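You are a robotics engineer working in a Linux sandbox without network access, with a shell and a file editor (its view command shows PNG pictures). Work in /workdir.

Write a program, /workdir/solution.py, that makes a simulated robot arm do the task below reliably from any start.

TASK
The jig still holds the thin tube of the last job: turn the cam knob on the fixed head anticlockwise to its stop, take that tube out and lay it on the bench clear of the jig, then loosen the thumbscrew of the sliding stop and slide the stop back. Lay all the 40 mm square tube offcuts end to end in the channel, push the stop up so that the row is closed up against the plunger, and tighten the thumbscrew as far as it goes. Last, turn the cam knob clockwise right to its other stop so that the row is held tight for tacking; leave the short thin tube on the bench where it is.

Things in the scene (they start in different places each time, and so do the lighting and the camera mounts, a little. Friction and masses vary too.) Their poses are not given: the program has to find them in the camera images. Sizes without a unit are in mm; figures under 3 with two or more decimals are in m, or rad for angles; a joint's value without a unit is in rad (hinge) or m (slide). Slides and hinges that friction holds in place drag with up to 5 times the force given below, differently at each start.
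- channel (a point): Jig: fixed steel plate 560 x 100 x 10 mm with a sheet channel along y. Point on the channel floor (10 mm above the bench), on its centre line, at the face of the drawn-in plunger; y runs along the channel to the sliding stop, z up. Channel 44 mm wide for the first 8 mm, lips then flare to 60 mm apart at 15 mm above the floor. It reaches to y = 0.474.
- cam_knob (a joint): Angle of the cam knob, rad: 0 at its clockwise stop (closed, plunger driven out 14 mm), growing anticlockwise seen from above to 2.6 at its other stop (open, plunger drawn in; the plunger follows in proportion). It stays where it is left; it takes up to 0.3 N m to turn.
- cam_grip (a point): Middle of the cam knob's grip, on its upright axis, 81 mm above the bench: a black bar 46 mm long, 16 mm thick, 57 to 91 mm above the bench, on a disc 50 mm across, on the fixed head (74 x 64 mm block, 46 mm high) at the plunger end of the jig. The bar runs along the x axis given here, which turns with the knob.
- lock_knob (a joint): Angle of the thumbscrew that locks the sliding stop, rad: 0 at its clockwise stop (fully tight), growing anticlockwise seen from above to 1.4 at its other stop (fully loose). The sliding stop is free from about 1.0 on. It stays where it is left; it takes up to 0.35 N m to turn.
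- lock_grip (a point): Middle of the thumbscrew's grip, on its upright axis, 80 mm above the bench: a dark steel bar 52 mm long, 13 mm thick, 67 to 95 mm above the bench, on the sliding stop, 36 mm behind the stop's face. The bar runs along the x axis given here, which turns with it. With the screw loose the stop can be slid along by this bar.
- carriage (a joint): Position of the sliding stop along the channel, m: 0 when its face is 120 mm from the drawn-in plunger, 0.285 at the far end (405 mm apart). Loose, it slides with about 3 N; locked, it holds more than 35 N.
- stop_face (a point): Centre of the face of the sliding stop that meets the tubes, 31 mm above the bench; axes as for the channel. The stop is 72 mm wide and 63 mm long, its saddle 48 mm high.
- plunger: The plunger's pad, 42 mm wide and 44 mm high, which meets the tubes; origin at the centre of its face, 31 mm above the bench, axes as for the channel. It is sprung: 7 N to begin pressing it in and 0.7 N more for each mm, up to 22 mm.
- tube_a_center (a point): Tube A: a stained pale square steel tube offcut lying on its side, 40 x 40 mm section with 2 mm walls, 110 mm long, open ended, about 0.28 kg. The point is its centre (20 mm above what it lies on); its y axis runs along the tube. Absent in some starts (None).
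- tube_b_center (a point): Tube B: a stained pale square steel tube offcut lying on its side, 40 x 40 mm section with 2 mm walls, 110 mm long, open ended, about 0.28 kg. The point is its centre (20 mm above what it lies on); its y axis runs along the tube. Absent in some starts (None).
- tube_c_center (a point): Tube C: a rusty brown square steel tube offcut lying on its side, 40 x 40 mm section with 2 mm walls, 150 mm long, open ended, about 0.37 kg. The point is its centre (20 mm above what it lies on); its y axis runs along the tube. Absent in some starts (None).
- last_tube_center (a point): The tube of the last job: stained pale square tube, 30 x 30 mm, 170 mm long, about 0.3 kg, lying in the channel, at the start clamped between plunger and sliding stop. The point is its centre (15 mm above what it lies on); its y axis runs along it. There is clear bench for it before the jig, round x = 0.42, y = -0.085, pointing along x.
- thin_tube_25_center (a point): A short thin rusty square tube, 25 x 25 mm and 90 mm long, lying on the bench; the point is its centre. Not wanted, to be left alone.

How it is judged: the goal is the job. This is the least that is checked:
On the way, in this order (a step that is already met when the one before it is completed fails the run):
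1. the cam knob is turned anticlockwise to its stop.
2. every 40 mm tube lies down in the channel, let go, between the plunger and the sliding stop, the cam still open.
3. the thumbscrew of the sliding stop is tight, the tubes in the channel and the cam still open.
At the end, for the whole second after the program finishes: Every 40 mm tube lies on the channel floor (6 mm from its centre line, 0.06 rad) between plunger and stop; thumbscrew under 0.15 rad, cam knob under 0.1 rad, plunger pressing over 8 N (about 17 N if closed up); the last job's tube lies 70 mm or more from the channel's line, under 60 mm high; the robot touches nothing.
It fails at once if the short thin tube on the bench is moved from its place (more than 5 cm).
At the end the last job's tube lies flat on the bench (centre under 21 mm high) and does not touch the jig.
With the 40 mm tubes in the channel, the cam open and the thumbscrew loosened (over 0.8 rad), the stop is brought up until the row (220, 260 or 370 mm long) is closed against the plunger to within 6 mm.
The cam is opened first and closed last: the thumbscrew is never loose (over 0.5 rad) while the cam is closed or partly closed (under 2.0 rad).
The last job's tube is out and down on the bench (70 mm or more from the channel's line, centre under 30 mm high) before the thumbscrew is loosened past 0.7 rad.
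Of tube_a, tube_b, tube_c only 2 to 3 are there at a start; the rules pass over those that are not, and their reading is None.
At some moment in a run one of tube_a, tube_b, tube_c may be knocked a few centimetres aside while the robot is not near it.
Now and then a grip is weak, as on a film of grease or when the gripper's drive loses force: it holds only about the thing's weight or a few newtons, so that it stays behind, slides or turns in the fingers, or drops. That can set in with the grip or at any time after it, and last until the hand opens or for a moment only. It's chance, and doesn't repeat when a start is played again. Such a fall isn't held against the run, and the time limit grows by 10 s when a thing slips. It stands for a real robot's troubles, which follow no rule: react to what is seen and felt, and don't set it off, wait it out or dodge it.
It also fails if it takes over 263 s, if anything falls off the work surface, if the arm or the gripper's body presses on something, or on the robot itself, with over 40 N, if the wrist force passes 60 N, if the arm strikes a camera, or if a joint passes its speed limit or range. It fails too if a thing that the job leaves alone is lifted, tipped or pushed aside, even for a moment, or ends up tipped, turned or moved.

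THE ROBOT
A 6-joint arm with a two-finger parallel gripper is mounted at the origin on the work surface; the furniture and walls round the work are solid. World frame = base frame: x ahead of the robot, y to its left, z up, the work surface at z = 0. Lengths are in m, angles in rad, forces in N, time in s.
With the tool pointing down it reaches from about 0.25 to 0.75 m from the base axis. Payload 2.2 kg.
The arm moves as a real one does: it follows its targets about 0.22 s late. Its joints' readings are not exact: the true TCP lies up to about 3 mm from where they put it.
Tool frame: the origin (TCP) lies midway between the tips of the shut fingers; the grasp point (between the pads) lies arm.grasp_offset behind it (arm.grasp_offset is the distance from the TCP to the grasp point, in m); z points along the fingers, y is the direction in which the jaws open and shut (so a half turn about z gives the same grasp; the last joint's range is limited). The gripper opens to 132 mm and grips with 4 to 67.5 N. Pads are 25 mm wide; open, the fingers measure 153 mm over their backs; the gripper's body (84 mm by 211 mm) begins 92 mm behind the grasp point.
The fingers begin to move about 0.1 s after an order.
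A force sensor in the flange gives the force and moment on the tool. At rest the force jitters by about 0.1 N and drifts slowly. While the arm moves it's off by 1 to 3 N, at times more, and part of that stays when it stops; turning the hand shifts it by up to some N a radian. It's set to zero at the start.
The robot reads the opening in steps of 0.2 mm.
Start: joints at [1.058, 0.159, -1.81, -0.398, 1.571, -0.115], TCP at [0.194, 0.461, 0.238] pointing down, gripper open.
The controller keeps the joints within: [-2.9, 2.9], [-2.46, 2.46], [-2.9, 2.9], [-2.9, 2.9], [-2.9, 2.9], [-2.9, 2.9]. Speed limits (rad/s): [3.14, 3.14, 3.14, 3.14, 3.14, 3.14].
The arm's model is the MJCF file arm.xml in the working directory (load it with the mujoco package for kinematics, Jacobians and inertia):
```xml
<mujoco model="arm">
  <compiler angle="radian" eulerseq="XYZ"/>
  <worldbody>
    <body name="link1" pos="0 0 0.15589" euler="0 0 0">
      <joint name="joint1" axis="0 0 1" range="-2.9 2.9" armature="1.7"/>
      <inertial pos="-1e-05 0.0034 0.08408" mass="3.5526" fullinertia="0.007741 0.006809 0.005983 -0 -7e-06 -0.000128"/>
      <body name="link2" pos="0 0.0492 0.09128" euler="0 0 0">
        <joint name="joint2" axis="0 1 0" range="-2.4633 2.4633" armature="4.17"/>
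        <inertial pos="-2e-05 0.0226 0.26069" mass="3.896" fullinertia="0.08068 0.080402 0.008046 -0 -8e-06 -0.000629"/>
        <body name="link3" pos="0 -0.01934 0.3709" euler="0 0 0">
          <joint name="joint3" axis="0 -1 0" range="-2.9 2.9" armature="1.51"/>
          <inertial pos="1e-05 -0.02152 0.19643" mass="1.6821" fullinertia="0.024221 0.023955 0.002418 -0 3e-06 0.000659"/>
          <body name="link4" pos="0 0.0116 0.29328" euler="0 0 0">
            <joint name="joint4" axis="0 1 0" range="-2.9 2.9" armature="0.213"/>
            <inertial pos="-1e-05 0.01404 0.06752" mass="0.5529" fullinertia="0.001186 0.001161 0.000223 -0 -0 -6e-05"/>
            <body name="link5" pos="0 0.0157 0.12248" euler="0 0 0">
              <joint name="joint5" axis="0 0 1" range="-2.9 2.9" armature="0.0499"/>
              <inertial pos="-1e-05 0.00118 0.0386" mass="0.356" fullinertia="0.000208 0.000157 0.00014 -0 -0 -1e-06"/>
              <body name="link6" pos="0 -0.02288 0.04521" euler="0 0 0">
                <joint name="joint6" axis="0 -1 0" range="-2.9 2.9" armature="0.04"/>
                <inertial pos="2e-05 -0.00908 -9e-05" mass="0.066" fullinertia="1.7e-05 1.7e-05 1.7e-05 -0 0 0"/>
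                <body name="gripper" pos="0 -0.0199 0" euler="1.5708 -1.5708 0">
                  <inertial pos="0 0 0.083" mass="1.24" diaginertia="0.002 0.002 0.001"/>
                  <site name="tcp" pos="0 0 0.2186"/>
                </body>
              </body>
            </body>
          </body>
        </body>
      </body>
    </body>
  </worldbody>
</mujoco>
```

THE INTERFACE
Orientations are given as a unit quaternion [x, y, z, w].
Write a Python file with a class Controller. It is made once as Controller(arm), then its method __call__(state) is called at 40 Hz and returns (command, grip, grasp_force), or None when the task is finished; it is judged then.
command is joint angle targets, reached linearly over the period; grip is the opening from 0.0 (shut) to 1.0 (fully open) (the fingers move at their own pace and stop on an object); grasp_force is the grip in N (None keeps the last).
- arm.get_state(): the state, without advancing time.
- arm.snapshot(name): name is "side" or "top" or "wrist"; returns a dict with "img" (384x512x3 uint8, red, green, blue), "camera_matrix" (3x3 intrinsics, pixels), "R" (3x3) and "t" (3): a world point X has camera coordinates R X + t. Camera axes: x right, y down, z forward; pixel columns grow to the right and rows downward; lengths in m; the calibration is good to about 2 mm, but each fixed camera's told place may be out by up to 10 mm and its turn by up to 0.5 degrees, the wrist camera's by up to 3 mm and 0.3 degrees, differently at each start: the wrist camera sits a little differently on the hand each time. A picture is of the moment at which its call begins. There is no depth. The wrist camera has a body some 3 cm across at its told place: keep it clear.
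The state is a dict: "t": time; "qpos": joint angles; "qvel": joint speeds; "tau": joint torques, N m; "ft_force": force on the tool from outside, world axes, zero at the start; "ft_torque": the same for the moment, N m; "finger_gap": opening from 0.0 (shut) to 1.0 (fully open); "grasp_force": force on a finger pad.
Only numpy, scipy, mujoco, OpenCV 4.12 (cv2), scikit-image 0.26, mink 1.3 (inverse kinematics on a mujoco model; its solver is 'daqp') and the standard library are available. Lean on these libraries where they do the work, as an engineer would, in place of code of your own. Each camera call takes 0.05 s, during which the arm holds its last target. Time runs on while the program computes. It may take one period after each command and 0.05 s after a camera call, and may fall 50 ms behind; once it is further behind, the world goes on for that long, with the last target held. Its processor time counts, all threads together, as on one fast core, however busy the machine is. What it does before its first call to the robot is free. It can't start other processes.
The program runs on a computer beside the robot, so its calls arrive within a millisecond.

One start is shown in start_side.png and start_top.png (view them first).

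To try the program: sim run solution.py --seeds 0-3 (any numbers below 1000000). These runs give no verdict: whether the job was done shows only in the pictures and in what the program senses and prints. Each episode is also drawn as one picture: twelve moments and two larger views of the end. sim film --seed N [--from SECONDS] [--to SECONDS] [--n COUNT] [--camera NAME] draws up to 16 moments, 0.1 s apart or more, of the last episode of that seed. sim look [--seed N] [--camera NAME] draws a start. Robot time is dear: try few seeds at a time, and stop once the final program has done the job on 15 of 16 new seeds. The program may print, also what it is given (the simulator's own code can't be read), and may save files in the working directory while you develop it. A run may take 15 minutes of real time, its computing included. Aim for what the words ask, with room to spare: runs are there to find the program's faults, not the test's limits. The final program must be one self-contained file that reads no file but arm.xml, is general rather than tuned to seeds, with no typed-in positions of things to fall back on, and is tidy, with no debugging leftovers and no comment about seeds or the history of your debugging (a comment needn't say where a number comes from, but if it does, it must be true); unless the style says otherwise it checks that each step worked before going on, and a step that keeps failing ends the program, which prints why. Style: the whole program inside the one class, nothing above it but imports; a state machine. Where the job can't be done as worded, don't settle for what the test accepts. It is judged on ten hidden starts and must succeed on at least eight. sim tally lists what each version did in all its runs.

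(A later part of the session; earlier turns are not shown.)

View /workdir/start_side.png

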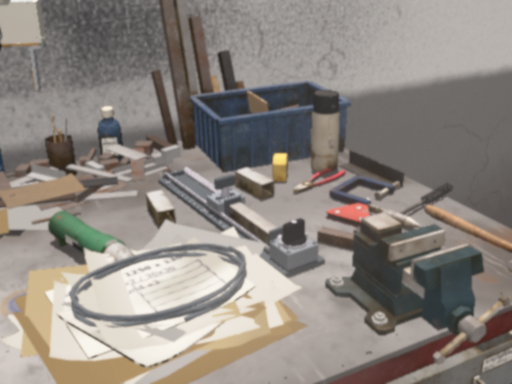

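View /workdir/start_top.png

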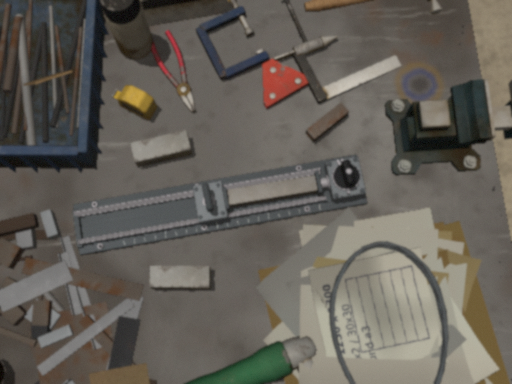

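```bash
cd /workdir; cat > solution.py <<'E'
from types import SimpleNamespace

import cv2
import mink
import mujoco
import numpy as np
from scipy.optimize import differential_evolution, least_squares
from scipy.spatial.transform import Rotation
from skimage.feature import peak_local_max


class Controller:
    """Reloads the welding jig.

    A state machine: each state_* method is a generator that yields once per control
    period and returns the name of the next state. A step that goes wrong raises
    Setback; the hand is then freed and the state is tried again from a fresh look.

    The hand always points down, so its pose is (x, y, z, yaw), yaw being the direction
    of the tool's x axis. A box has a size (length, width, height) and a pose
    (x, y, z, heading, pitch, roll), heading being the direction of its length.
    """

    class Setback(Exception):
        """A step did not work; the message says why."""

    DT = 0.025
    MAX_SETBACKS = 6            # for each state
    TIME_LIMIT = 260.0

    # Hand.
    FULL_GAP = 0.132
    FINGER_THICKNESS = 0.0105
    PAD_WIDTH = 0.025
    MAX_GRIP = 67.5
    WRIST_RANGE = 2.1           # of joint 6: keeps the wrist camera off the forearm
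    REACH = (0.25, 0.80)
    SAFE_Z = 0.115              # fingertips clear both knobs

    # Jig, in its own frame: origin at the drawn-in plunger, y along the channel.
    FLOOR_Z = 0.010
    LIP_Z = 0.025
    BOLTS = np.array([(x, y, 0.016) for y in (0.036, 0.236, 0.436) for x in (-0.041, 0.041)])
    CAM_CAP = np.array([0.0, -0.045, 0.092])
    STOP_RANGE = (0.120, 0.405)
    LOCK_BEHIND_FACE = 0.036
    SADDLE = (0.072, 0.055, 0.048)
    KNOB_GAP = 0.066            # jaws this far open turn freely round either bar

    # Tubes.
    OFFCUTS = ((0.110, 0.040, 0.040), (0.110, 0.040, 0.040), (0.150, 0.040, 0.040))
    LAST_TUBE = (0.170, 0.030, 0.030)
    THIN_TUBE = (0.090, 0.025, 0.025)
    LAY_DOWN = (0.42, -0.085, 0.0)      # the clear bench named in the task: x, y, heading
    ROW_GAP = 0.00875                   # between tubes as they are laid in
    FINGER_ROOM = 0.006                 # on each side of a tube, before gripping
    MIN_SCORE = 0.42                    # edge score at which a tube counts as seen

    def __init__(self, arm):
        self.arm = arm
        self.model = mujoco.MjModel.from_xml_path("arm.xml")
        self.data = mujoco.MjData(self.model)
        self.configuration = mink.Configuration(self.model)
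        self.reach_task = mink.FrameTask("tcp", "site", position_cost=1.0, orientation_cost=0.3)

        self.pose = None                # commanded hand pose
        self.gap = self.FULL_GAP
        self.grip_force = self.MAX_GRIP
        self.held = None                # the tube in the hand

        self.jig = np.zeros(3)          # x, y, yaw
        self.mount_error = np.zeros(6)
        self.joint_error = np.zeros(6)
        self.sightings = []             # (view, landmark, pixel)
        self.turning_bias = np.zeros(2)
        self.force_zero = np.zeros(3)

        self.cam = SimpleNamespace(name="cam knob", size=(0.044, 0.016, 0.032), z=0.073, grip_z=0.068,
                                   travel=2.6, y=self.CAM_CAP[1], angle=0.0)
        self.lock = SimpleNamespace(name="thumbscrew", size=(0.048, 0.013, 0.022), z=0.081, grip_z=0.072,
                                    travel=1.4, y=None, angle=0.0)
        self.offcuts = []
        self.last_tube = None
        self.bystanders = []

        self.setbacks = {}
        self.machine = self.run()

    def __call__(self, state):
        self.sense(state)
        if self.pose is None:
            self.pose = self.hand.copy()
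            self.configuration.update(state["qpos"])
        try:
            next(self.machine)
        except StopIteration:
            return None
        return self.joint_targets(), self.gap / self.FULL_GAP, self.grip_force

    # ------------------------------------------------------------------ state machine

    def run(self):
        name = "survey"
        while name != "done":
            try:
                name = yield from getattr(self, "state_" + name)()
            except self.Setback as why:
                self.setbacks[name] = self.setbacks.get(name, 0) + 1
                print(f"{self.state['t']:.1f} s, {name}: {why}")
                yield from self.free_hand()
                if self.setbacks[name] > self.MAX_SETBACKS or self.state["t"] > self.TIME_LIMIT:
                    print(f"Giving up in state {name}: {why}")
                    return
        print(f"Job done after {self.state['t']:.1f} s")

    def state_survey(self):
        """Find the jig, calibrate the hand and its camera on it, and find the tubes."""
        self.jig = self.find_jig(self.arm.snapshot("top"))
        self.sightings = []
        views, forces = [], []
        quarter = np.pi / 2
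        for x, y, z, yaw in ((-0.12, 0.34, 0.24, quarter), (0.07, 0.28, 0.20, quarter),
                             (-0.10, 0.24, 0.20, 0.0), (0.06, 0.18, 0.18, 0.0),
                             (0.03, 0.13, 0.20, -quarter), (-0.06, 0.04, 0.16, 0.0)):
            yield from self.move([*self.from_jig(x, y), z, self.jig[2] + yaw], spin=1.5)
            views.append((yield from self.look()))
            forces.append((self.hand[3], self.state["ft_force"]))
            self.fit_force_bias(forces)
        for radius in (0.028, 0.005):
            self.sightings = []
            self.calibrate(views, radius)
        if len(self.sightings) < 12:
            raise self.Setback("the jig's bolts are not where the top camera suggests")
        self.measure_stop(views, self.STOP_RANGE)
        self.find_tubes(views)
        return "open_cam"

    def state_open_cam(self):
        yield from self.turn_to_stop(self.cam, self.cam.travel)
        return "unload"

    def state_unload(self):
        """Take the last job's tube to the clear bench."""
        tube = self.last_tube
        x, y, heading = self.LAY_DOWN
        yield from self.inspect(tube)
        if not self.put_away(tube):
            yield from self.transfer(tube, np.array([x, y, tube.size[2] / 2, heading]))
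            yield from self.inspect(tube)
            if not self.put_away(tube):
                raise self.Setback("the last job's tube is not lying flat on the clear bench")
        return "open_stop"

    def state_open_stop(self):
        """Loosen the thumbscrew and slide the stop right back."""
        yield from self.turn_to_stop(self.lock, self.lock.travel)
        yield from self.slide_stop(self.STOP_RANGE[1] - 0.0005, tolerance=0.003)
        return "load"

    def state_load(self):
        """Lay in the first offcut that is not yet in its place."""
        waiting = [tube for tube in self.offcuts if not self.in_slot(tube)]
        if not waiting:
            return "check_row"
        tube = waiting[0]
        yield from self.inspect(tube)
        if not self.in_slot(tube):
            place = [*self.from_jig(0.0, tube.slot), self.FLOOR_Z + tube.size[2] / 2, self.jig[2] + np.pi / 2]
            yield from self.transfer(tube, np.array(place))
            yield from self.inspect(tube)
            if not self.in_slot(tube):
                raise self.Setback("an offcut has not gone down into its place in the channel")
        return "load"

    def state_check_row(self):
        """Look over the whole row, in case a tube has been knocked since it was laid in."""
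        for tube in self.offcuts:
            yield from self.inspect(tube)
        return "close_up" if all(map(self.in_slot, self.offcuts)) else "load"

    def state_close_up(self):
        """Push the row up against the plunger."""
        if self.lock.angle < 1.2:
            yield from self.turn_to_stop(self.lock, self.lock.travel)
        yield from self.slide_stop(self.row_length() - 0.001, tolerance=0.0025)
        return "tighten"

    def state_tighten(self):
        yield from self.turn_to_stop(self.lock, 0.0)
        if abs(self.stop_face() - self.row_length()) > 0.003:
            self.note_repeat("the stop does not stay up against the row")
            return "close_up"
        return "check_closed_row"

    def state_check_closed_row(self):
        """Make sure that every offcut is in the closed row before it is clamped."""
        start = 0.0
        for tube in self.offcuts:
            tube.pose[:2] = self.from_jig(0.0, start + tube.size[0] / 2)
            start += tube.size[0]
        for tube in reversed(self.offcuts):
            yield from self.inspect(tube)
        if not all(map(self.in_channel, self.offcuts)):
            self.note_repeat("an offcut has come out of the row")
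            return "open_stop"
        return "close_cam"

    def state_close_cam(self):
        yield from self.turn_to_stop(self.cam, 0.0)
        yield from self.rise(0.16)
        yield from self.wait(0.4)
        return "done"

    def note_repeat(self, why):
        """Count a return to an earlier state, so that the machine cannot circle for ever."""
        print(f"{self.state['t']:.1f} s: {why}")
        self.setbacks[why] = self.setbacks.get(why, 0) + 1
        if self.setbacks[why] > 2:
            self.MAX_SETBACKS = 0
            raise self.Setback(why)

    # ------------------------------------------------------------------ what counts as done

    def row_length(self):
        return sum(tube.size[0] for tube in self.offcuts)

    def stop_face(self):
        return self.lock.y - self.LOCK_BEHIND_FACE

    def lies_flat(self, tube, base):
        return abs(tube.pose[2] - base - tube.size[2] / 2) < 0.0035 and np.abs(tube.pose[4:]).max() < 0.07

    def put_away(self, tube):
        x, y, heading = self.LAY_DOWN
        across = [self.to_jig(corner)[0] for corner in self.footprint(tube.pose, tube.size)]
        return (self.lies_flat(tube, 0.0) and np.abs(across).min() > 0.056
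                and np.hypot(tube.pose[0] - x, tube.pose[1] - y) < 0.03
                and abs(self.wrap_half(tube.pose[3] - heading)) < 0.4)

    def in_channel(self, tube):
        return (self.lies_flat(tube, self.FLOOR_Z) and abs(self.to_jig(tube.pose)[0]) < 0.004
                and abs(self.wrap_half(tube.pose[3] - self.jig[2] - np.pi / 2)) < 0.05)

    def in_slot(self, tube):
        """In the channel, and leaving room for the tubes still to come."""
        if not self.in_channel(tube):
            return False
        offset = self.to_jig(tube.pose)[1] - tube.slot
        return -0.012 < offset < 0.0045 or all(map(self.in_channel, self.offcuts))

    # ------------------------------------------------------------------ knobs and the stop

    def turn_to_stop(self, knob, goal):
        """Turn a knob until its end stop is felt, in as many strokes as the wrist needs."""
        for _ in range(4):
            end = yield from self.take_knob(knob, goal)
            felt = yield from self.stroke(knob, end, to_stop=end == goal)
            yield from self.let_go_of_knob(knob)
            if felt and abs(knob.angle - goal) < 0.15:
                knob.angle = goal
                return
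        raise self.Setback(f"the {knob.name} stays at {knob.angle:.2f} rad")

    def take_knob(self, knob, goal):
        """Grip a knob's bar; returns how far towards the goal this grip can turn it."""
        self.gap = self.KNOB_GAP
        if np.linalg.norm(self.hand[:3] - [*self.from_jig(0.0, knob.y), knob.grip_z]) > 0.005:
            above = self.knob_grip(knob, goal)[0]
            above[2] = self.SAFE_Z
            yield from self.travel(above)
            self.measure_knob(knob, [(yield from self.look())])
            above[:2] = self.from_jig(0.0, knob.y)
            yield from self.move(above)
            if (yield from self.descend(knob.grip_z, slow_for=0.03)):
                raise self.Setback(f"the fingers struck something on the way down to the {knob.name}")
            self.measure_knob(knob, [(yield from self.look())])
        pose, end = self.knob_grip(knob, goal)
        yield from self.move(pose, spin=1.8)
        yield from self.settle()
        self.zero_force()
        gap = yield from self.squeeze(30.0)
        if not -0.002 < gap - knob.size[1] < 0.005:
            raise self.Setback(f"the fingers closed to {gap * 1000:.0f} mm on the {knob.name}")
        return end

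    def knob_grip(self, knob, goal):
        """The hand pose on the bar that allows most of the turn, and the knob angle it reaches."""
        centre = self.from_jig(0.0, knob.y)
        middle = self.free_yaw(centre)
        options = []
        for half_turns in (-1, 0, 1):
            zero = self.jig[2] + half_turns * np.pi
            low, high = middle - self.WRIST_RANGE - zero, middle + self.WRIST_RANGE - zero
            if low <= knob.angle <= high:
                end = float(np.clip(goal, low, high))
                yaw = zero + knob.angle
                options.append((round(abs(end - goal), 3), abs(yaw - self.pose[3]), yaw, end))
        _, _, yaw, end = min(options)
        return np.array([*centre, knob.grip_z, yaw]), end

    def stroke(self, knob, end, to_stop):
        """Turn the gripped bar to an angle; returns whether the end stop was felt there."""
        zero = self.pose[3] - knob.angle
        sense = np.sign(end - knob.travel / 2) if to_stop else np.sign(end - knob.angle)
        torque_zero = self.state["ft_torque"][2] if abs(end - knob.angle) > 0.3 else self.torque_zero
        drags, speed, felt = [], 0.0, False
        for _ in range(round(8.0 / self.DT)):
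            left = sense * (end - (self.hand[3] - zero))
            lead = sense * (self.pose[3] - self.hand[3])
            torque = -sense * (self.state["ft_torque"][2] - self.torque_zero)
            spread = self.finger_gap - knob.size[1]
            if left > 0.1:
                drags.append(torque)
            elif to_stop and torque > 0.35 + (np.median(drags) if len(drags) > 8 else 0.35):
                felt = spread < 0.0015
                break
            if left < (-0.08 if to_stop else 0.05) or abs(spread) > 0.006 or lead > 0.4:
                break
            if np.linalg.norm(self.force) > 35.0:
                break
            self.grip_force = float(np.clip(20.0 + 50.0 * torque, self.grip_force, self.MAX_GRIP))
            speed = min(speed + 0.08, float(np.clip(2.5 * (left - lead), 0.15, 1.0)))
            self.pose[3] += sense * speed * self.DT
            self.give_way(np.eye(3))
            yield
        self.pose[3] = self.hand[3]
        return felt

    def slide_stop(self, face, tolerance):
        """Slide the loose stop by its bar until its face is at the given place."""
        along = np.array([-np.sin(self.jig[2]), np.cos(self.jig[2]), 0.0])
        for _ in range(3):
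            yield from self.take_knob(self.lock, self.lock.angle)
            self.grip_force = self.MAX_GRIP
            sense = np.sign(face - self.stop_face())
            goal = self.hand[:3] @ along + face - self.stop_face()
            speed = 0.0
            for _ in range(round(12.0 / self.DT)):
                left = sense * (goal - self.hand[:3] @ along)
                if left < 0.0004 or np.linalg.norm(self.force) > 42.0:
                    break
                if abs(self.finger_gap - self.lock.size[1]) > 0.004:
                    break
                # Meeting the tubes of an open row calls for a gentle pace.
                near_row = sense < 0 and left < self.ROW_GAP * (len(self.offcuts) + 1) + 0.02
                speed = min(speed + 0.005, float(np.clip(1.5 * left, 0.005, 0.02 if near_row else 0.08)))
                self.pose[:3] += sense * speed * self.DT * along
                self.give_way(np.eye(3) - np.outer(along, along))
                yield
            self.pose[:3] += along * ((self.hand[:3] - self.pose[:3]) @ along)
            yield from self.wait(0.2)
            was, self.lock.y = self.lock.y, self.to_jig(self.hand)[1]
            yield from self.let_go_of_knob(self.lock, was)
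            if abs(self.stop_face() - face) < tolerance:
                return
        raise self.Setback(f"the stop stays {abs(self.stop_face() - face) * 1000:.0f} mm from its place")

    def give_way(self, directions):
        """Yield to sideways forces on a gripped bar."""
        force = directions @ self.force
        self.pose[:3] += 0.00025 * self.DT * (force - np.clip(force, -4.0, 4.0))

    def let_go_of_knob(self, knob, former_y=None):
        """Open the hand and see where the knob has been left."""
        self.gap = self.KNOB_GAP
        yield from self.wait(0.25)
        self.pose[:3] = *self.from_jig(0.0, knob.y), knob.grip_z
        yield from self.open_jaws(self.KNOB_GAP)
        try:
            self.measure_knob(knob, [(yield from self.look())])
        except self.Setback:
            if former_y is None:
                raise
            # The bar has slid out of the fingers somewhere along the way.
            reached = knob.y
            yield from self.travel([*self.from_jig(-0.04, (former_y + reached) / 2), 0.2, self.jig[2]])
            self.measure_stop([(yield from self.look())], self.STOP_RANGE)

    # ------------------------------------------------------------------ carrying tubes

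    def transfer(self, tube, place):
        """Carry a tube to place = (x, y, z, heading) of its centre."""
        origin = tube.pose[:4].copy()
        yield from self.pick(tube, place)
        try:
            yield from self.carry(tube, place)
            yield from self.set_down(tube, place)
        except self.Setback:
            if self.holding(tube) and abs(self.to_jig(origin)[0]) > 0.07:
                yield from self.carry(tube, origin)
                yield from self.set_down(tube, origin, insist=True)
            raise
        finally:
            self.held = None

    def pick(self, tube, place):
        shift, z, gap = self.plan_grip(tube)
        yaw = self.hand_yaw(tube.pose, tube.pose[3])
        x, y = tube.pose[:2] + shift * self.direction(tube.pose[3])
        self.gap = gap
        yield from self.travel([x, y, self.SAFE_Z, yaw])
        top = tube.pose[2] + tube.size[2] / 2
        if (yield from self.descend(z, slow_for=top - z + 0.008)):
            if self.hand[2] > top - 0.008:
                raise self.Setback("the fingers struck something on the way down to a tube")
            yield from self.move(self.hand + [0.0, 0.0, 0.002, 0.0])
        yield from self.settle()
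        gap = yield from self.squeeze(self.MAX_GRIP)
        if abs(gap - tube.size[1]) > 0.003:
            raise self.Setback(f"the fingers closed to {gap * 1000:.0f} mm on a tube")
        self.held = tube
        # Where the tube's centre is in the hand: ahead along the tool's x axis, and up.
        tube.ahead = (tube.pose[:2] - self.hand[:2]) @ self.direction(yaw)
        tube.above = tube.pose[2] - self.hand[2]

    def plan_grip(self, tube):
        """Shift along the tube, fingertip height and jaw opening that leave the fingers room."""
        length, width, height = tube.size
        gap = width + 2 * self.FINGER_ROOM + height * abs(np.sin(tube.pose[5]))
        top = tube.pose[2] + height / 2
        channel = np.array([*self.from_jig(0.0, 0.236), 0.0, self.jig[2] + np.pi / 2])
        obstacles = [(channel, (0.48, 0.066), self.LIP_Z)]
        for y in (self.cam.y, self.lock.y):
            obstacles.append(([*self.from_jig(0.0, y), 0.0, self.jig[2]], (0.074, 0.074), 0.095))
        for other in [self.last_tube, *self.offcuts, *self.bystanders]:
            if other is not tube:
                obstacles.append((other.pose, other.size, other.pose[2] + other.size[2] / 2))
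        options = []
        for shift in np.arange(-0.04, 0.041, 0.005):
            z = top - 0.020
            for side in (-1, 1):
                offset = side * (gap + self.FINGER_THICKNESS) / 2 * self.direction(tube.pose[3] + np.pi / 2)
                finger = [*(tube.pose[:2] + shift * self.direction(tube.pose[3]) + offset), 0.0, tube.pose[3]]
                for pose, size, obstacle_top in obstacles:
                    if self.overlap(finger, (self.PAD_WIDTH + 0.004, self.FINGER_THICKNESS + 0.004), pose, size):
                        z = max(z, obstacle_top + 0.002)
            if top - z > 0.009 and abs(shift) < length / 2 - 0.02:
                options.append((abs(shift) + 2 * z, shift, z))
        if not options:
            raise self.Setback("there is no room for the fingers beside a tube")
        return (*min(options)[1:], gap)

    def carry(self, tube, place):
        """Lift the tube just clear of what is in its way and bring it over the place."""
        start = self.pose.copy()
        yaw = self.hand_yaw(place, place[3])
        goal = np.array([*(place[:2] - tube.ahead * self.direction(yaw)), 0.0, yaw])
        underside = 0.066
        for share in np.linspace(0.0, 1.0, 15):
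            passing = start + share * (goal - start)
            passing[:2] += tube.ahead * self.direction(passing[3])
            for knob in (self.cam, self.lock):
                if self.overlap(passing, tube.size, [*self.from_jig(0.0, knob.y), 0.0, self.jig[2]], (0.074, 0.074)):
                    underside = 0.106
        goal[2] = start[2] = max(underside + tube.size[2] / 2 - tube.above, start[2])
        yield from self.move(self.pose + [0.0, 0.0, 0.018, 0.0], speed=0.05)
        yield from self.move(start, speed=0.15)
        yield from self.wait(0.1)
        yield from self.move(goal, speed=0.18, spin=1.0)

    def set_down(self, tube, place, insist=False):
        """Lower the tube until it rests, and let go."""
        pitch = self.measure_in_hand(tube, (yield from self.look()))
        if abs(pitch) > 0.15 and not insist:
            raise self.Setback("a tube has turned in the fingers")
        yield from self.move([*(place[:2] - tube.ahead * self.direction(self.pose[3])), *self.pose[2:]])
        z = place[2] - tube.above + abs(np.sin(pitch)) * tube.size[0] / 2
        touched = yield from self.descend(z - 0.005, slow_for=1.0, creep_for=0.012)
        self.check_hold()
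        if touched and self.hand[2] - z > 0.018 and not insist:
            raise self.Setback("a tube came down on something")
        self.held = None
        tube.pose = np.array([*place, 0.0, 0.0])
        yield from self.wait(0.15)
        yield from self.open_jaws(tube.size[1] + 2 * self.FINGER_ROOM)
        yield from self.rise(self.SAFE_Z)

    def holding(self, tube):
        return abs(self.finger_gap - tube.size[1]) < 0.004

    def check_hold(self):
        """Keep track of the tube in the hand, and notice when it is gone."""
        tube = self.held
        if tube is None:
            return
        if not self.holding(tube):
            self.held = None
            raise self.Setback("a tube has slipped out of the fingers")
        tube.pose[:2] = self.hand[:2] + tube.ahead * self.direction(self.hand[3])
        tube.pose[3] = self.hand[3]

    def free_hand(self):
        """After a setback: stop, let go of whatever is held, and rise clear."""
        self.held = None
        self.pose = self.hand.copy()
        yield from self.wait(0.2)
        yield from self.open_jaws(min(max(self.gap, self.finger_gap + 0.012), self.FULL_GAP))
        self.zero_force()
        try:
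            yield from self.rise(self.SAFE_Z)
        except self.Setback as why:
            print(f"{self.state['t']:.1f} s, rising clear: {why}")

    # ------------------------------------------------------------------ moving the arm

    def sense(self, state):
        self.state = state
        tool = self.tool_frame(state["qpos"] + self.joint_error)
        yaw = np.arctan2(tool[1, 0], tool[0, 0])
        if self.pose is not None:
            yaw += 2 * np.pi * np.round((self.pose[3] - yaw) / (2 * np.pi))
        self.hand = np.array([*tool[:3, 3], yaw])
        self.finger_gap = state["finger_gap"] * self.FULL_GAP
        self.force = state["ft_force"] - self.force_bias(yaw) - self.force_zero

    def force_bias(self, yaw):
        """The part of the force reading that turns with the hand."""
        return Rotation.from_euler("z", yaw).apply([*self.turning_bias, 0.0])

    def fit_force_bias(self, readings):
        """Fit the turning part of the force reading to (yaw, force) pairs taken in free air."""
        turns = np.exp(1j * np.array([yaw for yaw, _ in readings]))
        sideways = np.array([force[0] + 1j * force[1] for _, force in readings])
        bias = np.linalg.lstsq(np.c_[turns, np.ones(len(turns))], sideways, rcond=0.05)[0][0]
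        self.turning_bias = np.array([bias.real, bias.imag])
        self.zero_force()

    def zero_force(self):
        self.force_zero = self.state["ft_force"] - self.force_bias(self.hand[3])
        self.torque_zero = self.state["ft_torque"][2]
        self.force = np.zeros(3)

    def tool_frame(self, joints):
        self.data.qpos[:] = joints
        mujoco.mj_kinematics(self.model, self.data)
        frame = np.eye(4)
        frame[:3, :3], frame[:3, 3] = self.data.site_xmat[0].reshape(3, 3), self.data.site_xpos[0]
        return frame

    def joint_targets(self):
        down = mink.SO3.from_z_radians(self.pose[3]) @ mink.SO3.from_x_radians(np.pi)
        self.reach_task.set_target(mink.SE3.from_rotation_and_translation(down, self.pose[:3]))
        for _ in range(2):
            step = mink.solve_ik(self.configuration, [self.reach_task], 1.0, "daqp", damping=1e-6)
            self.configuration.integrate_inplace(step, 1.0)
        return self.configuration.q - self.joint_error

    def free_yaw(self, position):
        """The hand's yaw with joint 6 in the middle of its range."""
        return np.arctan2(position[1], position[0]) - 0.06

    def hand_yaw(self, position, heading):
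        """Of the hand's yaws along a heading, the nearest one that the wrist allows."""
        yaws = self.wrap_half(heading) + np.array([-np.pi, 0.0, np.pi])
        yaws = yaws[np.abs(yaws - self.free_yaw(position)) <= self.WRIST_RANGE]
        return yaws[np.argmin(np.abs(yaws - self.pose[3]))]

    def wait(self, seconds):
        for _ in range(round(seconds / self.DT)):
            self.check_hold()
            yield

    def settle(self):
        """Wait for the arm to catch up with its target."""
        yield from self.wait(0.15)
        for _ in range(round(0.7 / self.DT)):
            if np.linalg.norm((self.hand - self.pose) * [1, 1, 1, 0.1]) < 0.0005:
                return
            yield from self.wait(self.DT)

    def move(self, goal, speed=0.3, spin=1.5):
        """Move smoothly along a straight line through free air."""
        start, goal = self.pose.copy(), np.array(goal, float)
        if not self.REACH[0] < np.hypot(*goal[:2]) < self.REACH[1]:
            raise self.Setback("the place is out of reach")
        distance, turn = np.linalg.norm(goal[:3] - start[:3]), abs(goal[3] - start[3])
        seconds = max(1.5 * distance / speed, 1.5 * turn / spin, 2.2 * np.sqrt(distance), 0.9 * np.sqrt(turn))
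        steps = int(seconds / self.DT) + 1
        for share in np.arange(1, steps + 1) / steps:
            if np.linalg.norm(self.force) > 28.0:
                self.pose = self.hand.copy()
                raise self.Setback("the hand ran into something")
            self.pose = start + (goal - start) * share * share * (3 - 2 * share)
            yield from self.wait(self.DT)

    def rise(self, z):
        if self.pose[2] < z - 0.001:
            yield from self.move([*self.pose[:2], z, self.pose[3]], speed=0.2)

    def travel(self, goal):
        """Go to a pose above the work without sweeping through it."""
        if self.pose[2] < self.SAFE_Z - 0.001:
            yield from self.rise(self.SAFE_Z)
            yield from self.wait(0.1)
        yield from self.move(goal)

    def descend(self, z, slow_for, creep_for=0.0):
        """Go down to a height, feeling for contact over the last stretch; returns whether it came."""
        if self.pose[2] > z + slow_for:
            yield from self.move([*self.pose[:2], z + slow_for, self.pose[3]], speed=0.15)
        yield from self.settle()
        self.zero_force()
        while self.hand[2] > z + 0.001 and self.pose[2] > z - 0.004:
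            if self.force[2] > 7.0 or np.linalg.norm(self.force) > 15.0:
                self.pose[2] = self.hand[2] + 0.001
                return True
            if self.pose[2] > z:
                self.pose[2] = max(z, self.pose[2] - (0.035 if self.pose[2] > z + creep_for else 0.015) * self.DT)
            else:
                self.pose[2] -= 0.002 * self.DT
            yield from self.wait(self.DT)
        self.pose[2] = z
        return False

    def squeeze(self, force):
        """Close the jaws until they stop; returns the gap."""
        self.gap, self.grip_force = 0.0, force
        yield from self.wait(0.25)
        for _ in range(12):
            before = self.finger_gap
            yield from self.wait(0.1)
            if abs(self.finger_gap - before) < 0.0003:
                break
        return self.finger_gap

    def open_jaws(self, gap):
        self.gap = gap
        for _ in range(round(1.0 / self.DT)):
            if self.finger_gap > gap - 0.002:
                return
            yield

    # ------------------------------------------------------------------ finding things

    def find_jig(self, shot):
        """Rough jig pose from the top camera: a black knob at the end of two bright lips."""
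        log = np.log(shot["img"].mean(2, dtype=np.float32) + 10)
        projection = shot["camera_matrix"] @ np.c_[shot["R"], shot["t"]]
        cell, corner = 0.002, np.array([0.15, -0.7])
        knobs, lips = (self.rectify(log, projection, corner, cell, (450, 700), z) for z in (0.06, 0.02))
        darkness = -cv2.matchTemplate(knobs, self.disc_pattern(cell, 0.036, {0.024: 1.0}), cv2.TM_CCOEFF)
        lips = cv2.GaussianBlur(lips, (0, 0), 0.8)
        along = np.linspace(0.06, 0.50, 45)
        best = (-np.inf, None)
        for peak in peak_local_max(darkness, min_distance=12, num_peaks=25):
            knob = corner + (peak[::-1] + 18) * cell
            yaw, slip = (grid.ravel() for grid in np.meshgrid(np.radians(np.arange(0, 360, 0.5)), [-0.004, 0, 0.004]))
            shade = {}
            for across in (-0.041, -0.027, -0.012, 0.012, 0.027, 0.041):
                points = (knob[0] + 1j * knob[1]) + np.exp(1j * yaw)[:, None] * ((across + slip)[:, None] + 1j * along)
                shade[across] = self.sample(lips, (points.real - corner[0]) / cell, (points.imag - corner[1]) / cell)
            ridges = np.minimum(shade[-0.027] - shade[-0.041], shade[0.027] - shade[0.041])
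            inside = np.minimum(shade[-0.027] - shade[-0.012], shade[0.027] - shade[0.012])
            score = np.clip(ridges, -0.2, 0.2).mean(1) + np.clip(inside, -0.05, 0.2).mean(1)
            i = np.argmax(score)
            if score[i] > best[0]:
                best = (score[i], np.array([*(knob - self.cam.y * self.direction(yaw[i] + np.pi / 2)),
                                            np.angle(np.exp(1j * yaw[i]))]))
        if best[0] < 0.05:
            raise self.Setback("the top camera does not show the jig")
        return best[1]

    def look(self):
        """Take a wrist picture, once the arm has nearly come to rest."""
        yield from self.wait(0.3)
        state = self.arm.get_state()
        shot = self.arm.snapshot("wrist")
        yield
        told = np.r_[np.c_[shot["R"], shot["t"]], [[0, 0, 0, 1]]]
        view = SimpleNamespace(image=shot["img"], matrix=shot["camera_matrix"], joints=state["qpos"].copy(),
                               mount=told @ self.tool_frame(state["qpos"]))
        view.clear = self.clear_of_hand(view, state["finger_gap"] * self.FULL_GAP)
        view.edges = self.edge_field(view.image, view.clear)
        return view

    def clear_of_hand(self, view, gap):
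        """Mask of the pixels that neither the fingers nor the gripper's body hide."""
        parts = [[(x, y, z) for x in (-0.02, 0.044) for y in (-0.11, 0.11) for z in (-0.1035, -0.13)]]
        for side in (-1, 1):
            parts.append([(x, side * (gap / 2 + out), z) for x in (-0.015, 0.015) for out, z in (
                (-0.002, 0.002), (0.012, 0.002), (-0.002, -0.104), (0.022, -0.104))])
            parts.append([(x, side * (gap / 2 + out), z) for x in (-0.015, 0.024)
                          for out in (0.0, 0.05) for z in (-0.085, -0.104)])
        clear = np.ones(view.image.shape[:2], np.uint8)
        projection = view.matrix @ (self.rigid(self.mount_error) @ view.mount)[:3]
        for corners in parts:
            pixels = self.project(projection, np.array(corners))
            cv2.fillConvexPoly(clear, cv2.convexHull(np.round(pixels).astype(np.int32)), 0)
        return clear.astype(np.float32)

    def projection(self, view, mount_error=None, joint_error=None):
        """World-to-pixel matrix of a wrist picture."""
        mount_error = self.mount_error if mount_error is None else mount_error
        joint_error = self.joint_error if joint_error is None else joint_error
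        tool = self.tool_frame(view.joints + joint_error)
        return view.matrix @ (self.rigid(mount_error) @ view.mount @ np.linalg.inv(tool))[:3]

    def calibrate(self, views, radius):
        """Spot the jig's bolts and the cam's cap, then fit jig pose, camera mount and joint errors to them."""
        cell = 0.0004
        ring = self.disc_pattern(cell, 0.007, {0.0054: 1.0, 0.0026: -0.6})
        cap = self.disc_pattern(cell, 0.007, {0.0045: 1.0})
        reach = round(radius / cell) + len(ring) // 2
        for view in views:
            projection = self.projection(view)
            log = np.log(view.image.mean(2, dtype=np.float32) + 10)
            for landmark, pattern in [(bolt, ring) for bolt in self.BOLTS] + [(self.CAM_CAP, cap)]:
                corner = self.from_jig(*landmark[:2]) - reach * cell
                patch = self.rectify(log, projection, corner, cell, (2 * reach + 1,) * 2, landmark[2])
                _, match, _, spot = cv2.minMaxLoc(cv2.matchTemplate(patch, pattern, cv2.TM_CCOEFF_NORMED))
                point = np.array([*(corner + (np.array(spot) + len(ring) // 2) * cell), landmark[2]])
                pixel = self.project(projection, point)
                if match > 0.8 and self.sample(view.clear, *pixel.reshape(2, 1, 1)).item() > 0.99:
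                    self.sightings.append((view, landmark, pixel))
        if len(self.sightings) < 6:
            return
        seen = {id(view): view for view, _, _ in self.sightings}
        landmarks, pixels = (np.array([sighting[i] for sighting in self.sightings]) for i in (1, 2))

        def misfit(x):
            cameras = {key: self.projection(view, x[3:9], x[9:]) for key, view in seen.items()}
            points = Rotation.from_euler("z", x[2]).apply(landmarks) + [x[0], x[1], 0.0]
            rays = np.einsum("nij,nj->ni", [cameras[id(view)] for view, _, _ in self.sightings],
                             np.c_[points, np.ones(len(points))])
            return np.r_[(rays[:, :2] / rays[:, 2:] - pixels).ravel() / 0.25,
                         x[3:6] / 0.002, x[6:9] / 0.004, x[9:] / 0.002]

        x = np.r_[self.jig, self.mount_error, self.joint_error]
        x = least_squares(misfit, x, loss="soft_l1", x_scale=0.001, max_nfev=25).x
        self.jig, self.mount_error, self.joint_error = x[:3], x[3:9], x[9:]

    def measure_knob(self, knob, views):
        """Update a knob's angle, and for the thumbscrew its place along the channel."""
        if knob is self.cam:
            self.calibrate(views, 0.004)
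        else:
            face = self.stop_face()
            self.measure_stop(views, (face - 0.035, face + 0.035))
        angles = np.arange(-0.1, knob.travel + 0.1, 0.01)
        poses = np.tile([*self.from_jig(0.0, knob.y), knob.z, 0.0, 0.0, 0.0], (len(angles), 1))
        poses[:, 3] = self.jig[2] + angles
        scores = self.edge_score(views, self.box_outline(knob.size), poses, blur=0.7)
        knob.angle = float(np.clip(angles[np.argmax(scores)], 0.0, knob.travel))

    def measure_stop(self, views, face_range):
        """Find the sliding stop along the channel by its saddle's top and the four screws in it."""
        points, tangents, _ = self.box_outline((*self.SADDLE[:2], 0.0))
        points, tangents = points[tangents[:, 1] == 0], tangents[tangents[:, 1] == 0]
        turn = np.linspace(0, 2 * np.pi, 12, endpoint=False)
        circle = np.c_[np.cos(turn), np.sin(turn), 0 * turn]
        for x in (-0.027, 0.027):
            for y in (-0.021, 0.021):
                points = np.r_[points, [x, y, 0.0] + 0.0038 * circle]
                tangents = np.r_[tangents, np.cross([0, 0, 1], circle)]
        outline = points, tangents, np.tile([0.0, 0.0, 1.0], (len(points), 2, 1))
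        places = np.arange(*face_range, 0.0002) + self.LOCK_BEHIND_FACE
        poses = np.array([[*self.from_jig(0.0, y), self.SADDLE[2], self.jig[2], 0.0, 0.0] for y in places])
        scores = self.edge_score(views, outline, poses)
        if scores.max() < 0.25:
            raise self.Setback("the sliding stop is not to be seen")
        self.lock.y = places[np.argmax(scores)]

    def find_tubes(self, views):
        """List the tubes round the jig, and give each offcut its slot in the row."""
        centre = self.from_jig(0.0, 0.22)
        found = self.search(views, self.LAST_TUBE, self.from_jig(0.0, self.stop_face() / 2), 0.03, [self.FLOOR_Z])
        if not found:
            raise self.Setback("the last job's tube is not to be seen in the channel")
        self.last_tube = found[0]
        candidates = [tube for size in set(self.OFFCUTS)
                      for tube in self.search(views, size, centre, 0.33, [0.0], count=4)]
        self.offcuts = []
        for tube in sorted(candidates, key=lambda tube: -tube.score):
            alike = sum(other.size == tube.size for other in self.offcuts)
            if alike < self.OFFCUTS.count(tube.size) and not self.clashes(tube, [self.last_tube, *self.offcuts]):
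                self.offcuts.append(tube)
        if len(self.offcuts) < 2:
            raise self.Setback(f"only {len(self.offcuts)} of the 40 mm offcuts can be seen")
        self.bystanders = [tube for tube in self.search(views, self.THIN_TUBE, centre, 0.33, [0.0], count=2)
                           if not self.clashes(tube, [self.last_tube, *self.offcuts])]
        self.offcuts.sort(key=lambda tube: self.to_jig(tube.pose)[1])
        start = self.ROW_GAP
        for tube in self.offcuts:
            tube.slot = start + tube.size[0] / 2
            start += tube.size[0] + self.ROW_GAP

    def clashes(self, tube, others):
        """Whether a sighting is really of one of the other tubes."""
        core = (tube.size[0] * 0.5, tube.size[1] * 0.3)
        return any(self.overlap(tube.pose, core, other.pose, (other.size[0] * 0.7, other.size[1] * 0.7))
                   and abs(tube.pose[2] - other.pose[2]) < 0.025 for other in others)

    def inspect(self, tube):
        """Look at a tube from two sides and update its pose; look further afield if it has moved."""
        self.gap = self.FULL_GAP
        others = [other for other in [self.last_tube, *self.offcuts] if other is not tube]
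        yaw = self.hand_yaw(tube.pose, tube.pose[3])
        centre, views = tube.pose[:2].copy(), []
        rounds = (([(0.01, -0.045, 0.15), (-0.045, 0.0, 0.125)], 0.06),
                  ([(-0.07, 0.06, 0.21), (0.04, -0.06, 0.21)], 0.17))
        for standpoints, radius in rounds:
            for ahead, outward, z in standpoints:
                side = self.direction(yaw + np.pi / 2)
                side *= 1 if side @ centre > 0 else -1
                yield from self.travel([*(centre + ahead * self.direction(yaw) + outward * side), z, yaw])
                views.append((yield from self.look()))
            found = self.search(views, tube.size, centre, radius, [0.0, self.FLOOR_Z, self.LIP_Z, 0.04], count=2)
            found = [sighting for sighting in found if not self.clashes(sighting, others)]
            if found:
                tube.pose = found[0].pose
                return
        raise self.Setback("a tube is not to be seen where it should be")

    def search(self, views, size, centre, radius, bases, count=1):
        """Boxes of a size near a point, resting at one of the base heights or tilted; best first."""
        guesses = [guess for base in bases for guess in self.rectangles(views, size, centre, radius, base, count)]
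        guesses.sort(key=lambda guess: -guess[0])
        outline, found = self.box_outline(size), []
        for _, pose in guesses[:count + len(bases) // 2]:
            pose, score = self.fit(views, outline, pose, [0.004, 0.004, 0, 0.06, 0, 0])
            if len(bases) > 1:
                loose, _ = self.fit(views, outline, pose, [0.012, 0.012, 0.016, 0.12, 0.35, 0.6], blur=1.5)
                loose, loose_score = self.fit(views, outline, loose, [0.003, 0.003, 0.005, 0.03, 0.06, 0.15])
                if loose_score > score + 0.05:
                    pose, score = loose, loose_score
            if score > self.MIN_SCORE:
                found.append(SimpleNamespace(size=size, pose=pose, score=score))
        return sorted(found, key=lambda tube: -tube.score)

    def rectangles(self, views, size, centre, radius, base, count):
        """The best (score, pose) matches for a box's top face, all pictures laid over each other at its height."""
        cell = 0.002
        half = round((radius + size[0] / 2) / cell) + 2
        shape, corner = (2 * half + 1,) * 2, centre - half * cell
        field, cover = 0.0, 0.0
        for view in views:
            image, clear = (self.rectify(layer, self.projection(view), corner, cell, shape, base + size[2])
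                            for layer in (cv2.GaussianBlur(view.image, (0, 0), 0.7), view.clear))
            field, cover = field + self.edge_field(image, clear), cover + clear
        field = cv2.GaussianBlur(field / np.maximum(cover, min(len(views), 2))[..., None], (0, 0), 0.6)
        length, width = (round(side / cell) for side in size[:2])
        best, headings = np.full(shape, -1.0, np.float32), np.zeros(shape)
        for heading in np.radians(np.arange(0, 180, 3)):
            turn = cv2.getRotationMatrix2D((half, half), np.degrees(heading), 1.0)
            ends = cv2.warpAffine(field @ np.float32([np.cos(2 * heading), np.sin(2 * heading)]), turn, shape)
            sides, ends = cv2.blur(-ends, (length | 1, 1)), cv2.blur(ends, (1, (width - 2) | 1))
            four = [self.shifted(sides, 0, sign * size[1] / cell / 2) for sign in (-1, 1)]
            four += [self.shifted(ends, sign * size[0] / cell / 2, 0) for sign in (-1, 1)]
            score = cv2.warpAffine(sum(four) / 8 + np.minimum.reduce(four) / 2, turn, shape,
                                   flags=cv2.INTER_LINEAR | cv2.WARP_INVERSE_MAP)
            headings[score > best] = heading
            best = np.maximum(best, score)
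        best[np.hypot(*(np.indices(shape) - half)) > radius / cell] = -1.0
        return [(best[row, column], np.array([*(corner + cell * np.array([column, row])), base + size[2] / 2,
                                              headings[row, column], 0.0, 0.0]))
                for row, column in peak_local_max(best, min_distance=10, num_peaks=count, threshold_abs=0.0)]

    def measure_in_hand(self, tube, view):
        """Update where the held tube sits between the fingers; returns its pitch."""
        outline, hand = self.box_outline(tube.size), self.hand

        def poses(x):
            ahead, above, pitch = np.atleast_2d(x.T).T
            flat = np.zeros_like(ahead)
            return np.c_[hand[:2] + np.outer(ahead, self.direction(hand[3])), hand[2] + above,
                         hand[3] + flat, pitch, flat]

        def best(bounds, blur):
            return self.maximise(lambda x: self.edge_score([view], outline, poses(x), blur), bounds)

        near = np.array([0.003, 0.002, 0.02])
        gripped = np.array([tube.ahead, tube.above, 0.0])
        x, score = best(np.c_[gripped - near, gripped + near], 0.0)
        slipped, _ = best([(tube.ahead - 0.03, tube.ahead + 0.03), (-tube.size[2] / 2, tube.above + 0.003),
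                           (-0.6, 0.6)], 2.0)
        slipped, slipped_score = best(np.c_[slipped - 2 * near, slipped + 2 * near], 0.0)
        if slipped_score > score + 0.08:
            x = slipped
        tube.ahead, tube.above, pitch = x
        return pitch

    # ------------------------------------------------------------------ matching outlines to edges

    def fit(self, views, outline, pose, spans, blur=0.0):
        """The best pose within pose +- spans, and its score."""
        spans = np.array(spans, float)
        free = spans > 0

        def score(x):
            poses = np.tile(pose, (x.shape[1], 1))
            poses[:, free] = x.T
            return self.edge_score(views, outline, poses, blur)

        x, value = self.maximise(score, np.c_[pose - spans, pose + spans][free])
        fitted = pose.copy()
        fitted[free] = x
        return fitted, value

    @staticmethod
    def maximise(score, bounds):
        result = differential_evolution(lambda x: -score(x), bounds, popsize=12, maxiter=25, tol=0.003,
                                        polish=False, vectorized=True, updating="deferred", rng=0)
        return result.x, -result.fun

    def edge_score(self, views, outline, poses, blur=0.0):
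        """For each pose, how well the outline's visible edges lie on edges in the pictures (1 at best)."""
        points, tangents, normals = outline
        turns = Rotation.from_euler("ZYX", poses[:, 3:]).as_matrix()
        world = points @ turns.transpose(0, 2, 1) + poses[:, None, :3]
        onward = world + 0.001 * tangents @ turns.transpose(0, 2, 1)
        total, seen, most = 0.0, 0.0, 0.0
        for view in views:
            projection = self.projection(view)
            eye = -np.linalg.solve(projection[:, :3], projection[:, 3])
            local_eye = np.einsum("hji,hj->hi", turns, eye - poses[:, :3])
            facing = np.tensordot(local_eye, normals, (1, 2)) > np.einsum("nj,nfj->nf", points, normals)
            weight = facing.any(2) * np.where(normals[:, :, 2].max(1) > 0, 1.0, 0.4)
            pixels = self.project(projection, world)
            step = self.project(projection, onward) - pixels
            doubled = 2 * np.arctan2(step[..., 1], step[..., 0])
            edges = cv2.GaussianBlur(view.edges, (0, 0), blur) if blur else view.edges
            edges, clear = (self.sample(layer, pixels[..., 0], pixels[..., 1]) for layer in (edges, view.clear))
            total = total - (weight * (edges[..., 0] * np.cos(doubled) + edges[..., 1] * np.sin(doubled))).sum(1)
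            seen, most = seen + (weight * clear).sum(1), np.maximum(most, weight.sum(1))
        return total / np.maximum(seen, 0.6 * most * min(len(views), 2))

    @staticmethod
    def edge_field(image, clear):
        """Edges of brightness and of rust colour, evened out in strength, as (cos, sin) of twice the gradient's angle."""
        log = np.log(image.astype(np.float32) + 20)
        layers = cv2.GaussianBlur(np.dstack([log.mean(2), 1.5 * (log[..., 0] - log[..., 2])]), (0, 0), 0.7)
        dx, dy = (cv2.Sobel(layers, cv2.CV_32F, *order, scale=1 / 8) for order in ((1, 0), (0, 1)))
        xx, yy, xy = (dx * dx).sum(2), (dy * dy).sum(2), (dx * dy).sum(2)
        scale = cv2.erode(clear, np.ones((3, 3))) / (cv2.dilate(xx + yy, np.ones((3, 3))) + 0.018 ** 2)
        return np.dstack([(xx - yy) * scale, 2 * xy * scale])

    @staticmethod
    def box_outline(size):
        """Points on a box's twelve edges, with each one's tangent and the normals of its two faces."""
        axes, half = np.eye(3), np.array(size) / 2
        points, tangents, normals = [], [], []
        for along, first, second in ((0, 1, 2), (1, 0, 2), (2, 0, 1)):
            for a in (-axes[first], axes[first]):
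                for b in (-axes[second], axes[second]):
                    for share in np.linspace(-0.85, 0.85, (12, 8, 3)[along]):
                        points.append((share * axes[along] + a + b) * half)
                        tangents.append(axes[along])
                        normals.append((a, b))
        return np.array(points), np.array(tangents), np.array(normals)

    @staticmethod
    def disc_pattern(cell, extent, shades):
        """A template of concentric discs, {radius: shade} from the outside in."""
        steps = np.arange(-round(extent / cell), round(extent / cell) + 1) * cell
        radii = np.hypot(*np.meshgrid(steps, steps))
        pattern = np.zeros(radii.shape, np.float32)
        for radius, shade in shades.items():
            pattern[radii < radius] = shade
        return cv2.GaussianBlur(pattern, (0, 0), 1.5)

    # ------------------------------------------------------------------ geometry

    @staticmethod
    def rectify(image, projection, corner, cell, shape, z):
        """Resample a picture on a level plane; columns run along world x, rows along world y."""
        grid = np.array([[cell, 0, corner[0]], [0, cell, corner[1]], [0, 0, z], [0, 0, 1]])
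        return cv2.warpPerspective(image, projection @ grid, shape, flags=cv2.INTER_LINEAR | cv2.WARP_INVERSE_MAP)

    @staticmethod
    def sample(image, columns, rows):
        return cv2.remap(image, columns.astype(np.float32), rows.astype(np.float32), cv2.INTER_LINEAR)

    @staticmethod
    def shifted(image, columns, rows):
        return cv2.warpAffine(image, np.float32([[1, 0, columns], [0, 1, rows]]), image.shape[::-1])

    @staticmethod
    def project(projection, points):
        rays = points @ projection[:, :3].T + projection[:, 3]
        return rays[..., :2] / np.maximum(rays[..., 2:], 1e-3)

    @staticmethod
    def rigid(vector):
        frame = np.eye(4)
        frame[:3, :3], frame[:3, 3] = Rotation.from_rotvec(vector[3:]).as_matrix(), vector[:3]
        return frame

    @staticmethod
    def direction(angle):
        return np.array([np.cos(angle), np.sin(angle)])

    @staticmethod
    def wrap_half(angle):
        """An angle modulo half a turn, nearest to zero."""
        return (angle + np.pi / 2) % np.pi - np.pi / 2

    def from_jig(self, x, y):
        return self.jig[:2] + x * self.direction(self.jig[2]) + y * self.direction(self.jig[2] + np.pi / 2)

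    def to_jig(self, point):
        offset = np.asarray(point[:2]) - self.jig[:2]
        return np.array([offset @ self.direction(self.jig[2]), offset @ self.direction(self.jig[2] + np.pi / 2)])

    @staticmethod
    def footprint(pose, size):
        return cv2.boxPoints(((pose[0], pose[1]), (size[0], size[1]), np.degrees(pose[3])))

    def overlap(self, pose, size, other_pose, other_size):
        """Whether the footprints of two boxes overlap."""
        area, _ = cv2.intersectConvexConvex(1000 * self.footprint(pose, size),
                                            1000 * self.footprint(other_pose, other_size))
        return area > 0
E
cat > dev/mk.py <<'E'
# builds an instrumented copy of solution.py:  python3 dev/mk.py out.py [last_state] [extra.py]
import sys
src=open('solution.py').read().replace('class Controller:','class Core:')
stop=sys.argv[2] if len(sys.argv)>2 else 'none'
src+='''

import pickle,time,os
np.set_printoptions(precision=4,suppress=True,linewidth=160)
class Controller(Core):
    STOP=%r
    def __init__(s,arm):
        super().__init__(arm); s.rec=dict(views=[],log=[],calls=[]); s.sname=''; s.peak=0; s.lastt=0; s.lost=0
        for n in dir(s):
            if n.startswith('state_'): setattr(s,n,s.wrap(n[6:],getattr(s,n)))
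    def P(s,*a): print('%%6.1f'%%s.state['t'],*a)
    def wrap(s,n,f):
        def g():
            if n==s.STOP: return 'done'
            s.P('==',n,'(peak %%.0f N)'%%s.peak); s.sname=n; s.peak=0
            return (yield from f())
        return g
    def __call__(s,st):
        if 'top' not in s.rec: s.rec['top']=s.arm.snapshot('top')
        try: r=super().__call__(st)
        except Exception:
            import traceback; print(traceback.format_exc()); r=None
        s.peak=max(s.peak,np.linalg.norm(s.force))
        s.rec['log'].append(dict(st,pose=s.pose.copy(),hand=s.hand.copy(),force=s.force.copy(),name=s.sname,gap=s.gap,gf=s.grip_force))
        if r is None:
            s.rec['cal']=(s.jig,s.mount_error,s.joint_error)
            f='data/r_%%d.pkl'%%(int(s.rec['top']['img'][::4,::4].astype(float).mean()*1000)); pickle.dump(s.rec,open(f,'wb')); print(f,'cal',*s.rec['cal'],len(s.sightings))
        return r
    def look(s):
        v=yield from super().look()
        s.rec['views'].append(dict(image=v.image,matrix=v.matrix,joints=v.joints,mount=v.mount,gap=s.finger_gap,t=s.state['t'],name=s.sname)); v.i=len(s.rec['views'])-1
        return v
    def jp(s,p): return 'xy %%s z %%.1f hd %%.3f p %%.2f r %%.2f'%%(np.round(s.to_jig(p)*1000,1),p[2]*1000,s.wrap_half(p[3]-s.jig[2]-np.pi/2),p[4],p[5])
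    def search(s,views,size,*a,**k):
        t=time.process_time(); f=super().search(views,size,*a,**k)
        s.rec['calls'].append(('search',[v.i for v in views],size,a,k,[(x.pose.copy(),x.score) for x in f]))
        s.P('  search',size[0],'v',views[-1].i,'%%.1fs'%%(time.process_time()-t),' | '.join(s.jp(x.pose)+' s %%.2f'%%x.score for x in f[:4 if s.sname=='survey' else 1])); return f
    def measure_knob(s,k,views):
        super().measure_knob(k,views); s.rec['calls'].append(('knob',[v.i for v in views],k.name,k.y,k.angle))
        s.P('  knob',k.name,'v',views[-1].i,'a %%.2f hand %%.2f face %%.1f'%%(k.angle,(s.hand[3]-s.jig[2]+.2)%%np.pi-.2,s.stop_face()*1000),'off',np.round((s.to_jig(s.hand)-[0,k.y])*1000,1))
    def measure_in_hand(s,t,v):
        a,b=t.ahead,t.above; p=super().measure_in_hand(t,v); s.rec['calls'].append(('hand',[v.i],t.size,a,b,s.hand.copy()))
        s.P('  inhand v',v.i,'%%.1f %%.1f -> %%.1f %%.1f pitch %%.3f'%%(a*1e3,b*1e3,t.ahead*1e3,t.above*1e3,p)); return p
    def stroke(s,k,end,to_stop):
        n=len(s.rec['log']); r=yield from super().stroke(k,end,to_stop); L=s.rec['log'][n:] or s.rec['log'][-1:]
        s.P('  stroke end %%.2f felt %%s at %%.3f drag %%.2f Fmax %%.0f gap %%.1f gf min %%.0f'%%(end,r,(s.hand[3]-s.jig[2]+.2)%%np.pi-.2,np.median([l['ft_torque'][2]-s.torque_zero for l in L]),max(np.linalg.norm(l['force']) for l in L),s.finger_gap*1e3,min(l['grasp_force'] for l in L))); return r
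    def descend(s,z,*a,**k):
        r=yield from super().descend(z,*a,**k)
        if r or s.held: s.P('  descend to %%.1f touched %%s at %%.1f'%%(z*1e3,r,s.hand[2]*1e3),np.round(s.force,1))
        return r
'''%stop
if len(sys.argv)>3: src+=open(sys.argv[3]).read()
open(sys.argv[1],'w').write(src)
E
python3 dev/mk.py dev/t.py open_cam; sim run dev/t.py --seeds 0,4,5,8,11
```

```text
seed 0: stopped at 3.50 s: joint 4 passed its speed limit (3.5 s, 0.12 s of it while the program computed)
  peaks (forces smoothed over 0.04 s; joint_speed as a share of its limit): {'wrist_N': 8.32, 'joint_speed': 1.15}
  printed:
       0.0 == survey (peak 0 N)
seed 4: stopped at 27.46 s: joint 3 passed its speed limit (27.46 s, 0.42 s of it while the program computed)
  peaks (forces smoothed over 0.04 s; joint_speed as a share of its limit): {'wrist_N': 39.31, 'joint_speed': 1.19}
  printed:
       0.0 == survey (peak 0 N)
    12.8 s, survey: the jig's bolts are not where the top camera suggests
      13.1 == survey (peak 37 N)
    24.7 s, survey: the place is out of reach
      24.9 == survey (peak 12 N)
seed 5: ran (38.83 s, 2.28 s of it while the program computed)
  peaks (forces smoothed over 0.04 s; joint_speed as a share of its limit): {'wrist_N': 36.11, 'joint_speed': 0.56}
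  printed:
       0.0 == survey (peak 0 N)
    11.9 s, survey: the hand ran into something
      12.2 == survey (peak 40 N)
    22.0 s, survey: the hand ran into something
      22.2 == survey (peak 48 N)
      35.6   search 0.17 v 15 0.1s xy [-2.7 98.8] z 25.0 hd 0.015 p 0.00 r 0.00 s 0.72
      35.6   search 0.11 v 15 0.7s xy [ 81.6 122.5] z 20.0 hd -0.039 p 0.00 r 0.00 s 0.60 | xy [-165.6  295.9] z 20.0 hd -0.252 p 0.00 r 0.00 s 0.56 | xy [104.4 321. ] z 20.0 hd 0.031 p 0.00 r 0.00 s 0.48
      35.6   search 0.15 v 15 0.8s xy [104.5 318.9] z 20.0 hd 0.029 p 0.00 r 0.00 s 0.66 | xy [ 80.8 102.4] z 20.0 hd -0.037 p 0.00 r 0.00 s 0.42
      35.6   search 0.09 v 15 0.6s xy [110.7 -28. ] z 12.5 hd 0.252 p 0.00 r 0.00 s 0.69
    Job done after 35.6 s
    data/r_93095.pkl cal [ 0.6091 -0.1995  0.0752] [ 0.0013 -0.0025 -0.0005  0.0002  0.0002  0.012 ] [ 0.     -0.0003  0.0013 -0.0013  0.0002 -0.0012] 17
seed 8: ran (14.55 s, 2.15 s of it while the program computed)
  peaks (forces smoothed over 0.04 s; joint_speed as a share of its limit): {'wrist_N': 1.35, 'joint_speed': 0.52}
  printed:
       0.0 == survey (peak 0 N)
      11.2   search 0.17 v 5 0.1s xy [ 2.3 97.3] z 25.0 hd -0.007 p 0.00 r 0.00 s 0.72
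      11.2   search 0.11 v 5 0.7s xy [116.9 266.5] z 20.0 hd -0.113 p 0.00 r 0.00 s 0.66
      11.2   search 0.15 v 5 0.8s xy [107.9  99.6] z 20.0 hd -0.309 p 0.00 r 0.00 s 0.67
      11.2   search 0.09 v 5 0.6s xy [ 98.2 -74.1] z 12.5 hd 0.328 p 0.00 r 0.00 s 0.69
    Job done after 11.2 s
    data/r_97167.pkl cal [ 0.6114 -0.186   0.1616] [ 0.0003  0.0004 -0.0011 -0.001  -0.0002  0.0124] [ 0.      0.0002  0.0014 -0.001   0.0018 -0.0011] 17
seed 11: ran (29.32 s, 2.2 s of it while the program computed)
  peaks (forces smoothed over 0.04 s; joint_speed as a share of its limit): {'wrist_N': 37.23, 'joint_speed': 0.52}
  printed:
       0.0 == survey (peak 0 N)
    12.3 s, survey: the jig's bolts are not where the top camera suggests
      12.6 == survey (peak 35 N)
    16.3 s, survey: the hand ran into something
      16.5 == survey (peak 29 N)
      26.2   search 0.17 v 11 0.1s xy [ 2.7 96.7] z 25.0 hd -0.002 p 0.00 r 0.00 s 0.74
      26.2   search 0.11 v 11 0.7s xy [108.8 160.2] z 20.0 hd 0.173 p 0.00 r 0.00 s 0.72 | xy [123.7 312.9] z 20.0 hd -0.160 p 0.00 r 0.00 s 0.70 | xy [-122.1  295.6] z 20.0 hd 0.045 p 0.00 r 0.00 s 0.43
      26.2   search 0.15 v 11 0.8s xy [-122.2  294.2] z 20.0 hd 0.040 p 0.00 r 0.00 s 0.61 | xy [120.6 292.8] z 20.0 hd -0.159 p 0.00 r 0.00 s 0.49 | xy [105.3 180. ] z 20.0 hd 0.170 p 0.00 r 0.00 s 0.43
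      26.2   search 0.09 v 11 0.5s xy [150. -10.] z 12.5 hd 0.864 p 0.00 r 0.00 s 0.69
    Job done after 26.2 s
    data/r_93823.pkl cal [ 0.5809 -0.218   0.0321] [ 0.0016  0.0016  0.0002 -0.0011  0.0026  0.0111] [-0.     -0.0003  0.0025 -0.0012  0.0014 -0.001 ] 16
seed 0 drawn, picture: /workdir/pics/film_9_0.png
seed 4 drawn, picture: /workdir/pics/film_9_4.png
seed 5 drawn, picture: /workdir/pics/film_9_5.png
seed 8 drawn, picture: /workdir/pics/film_9_8.png
seed 11 drawn, picture: /workdir/pics/film_9_11.png
5 run
```

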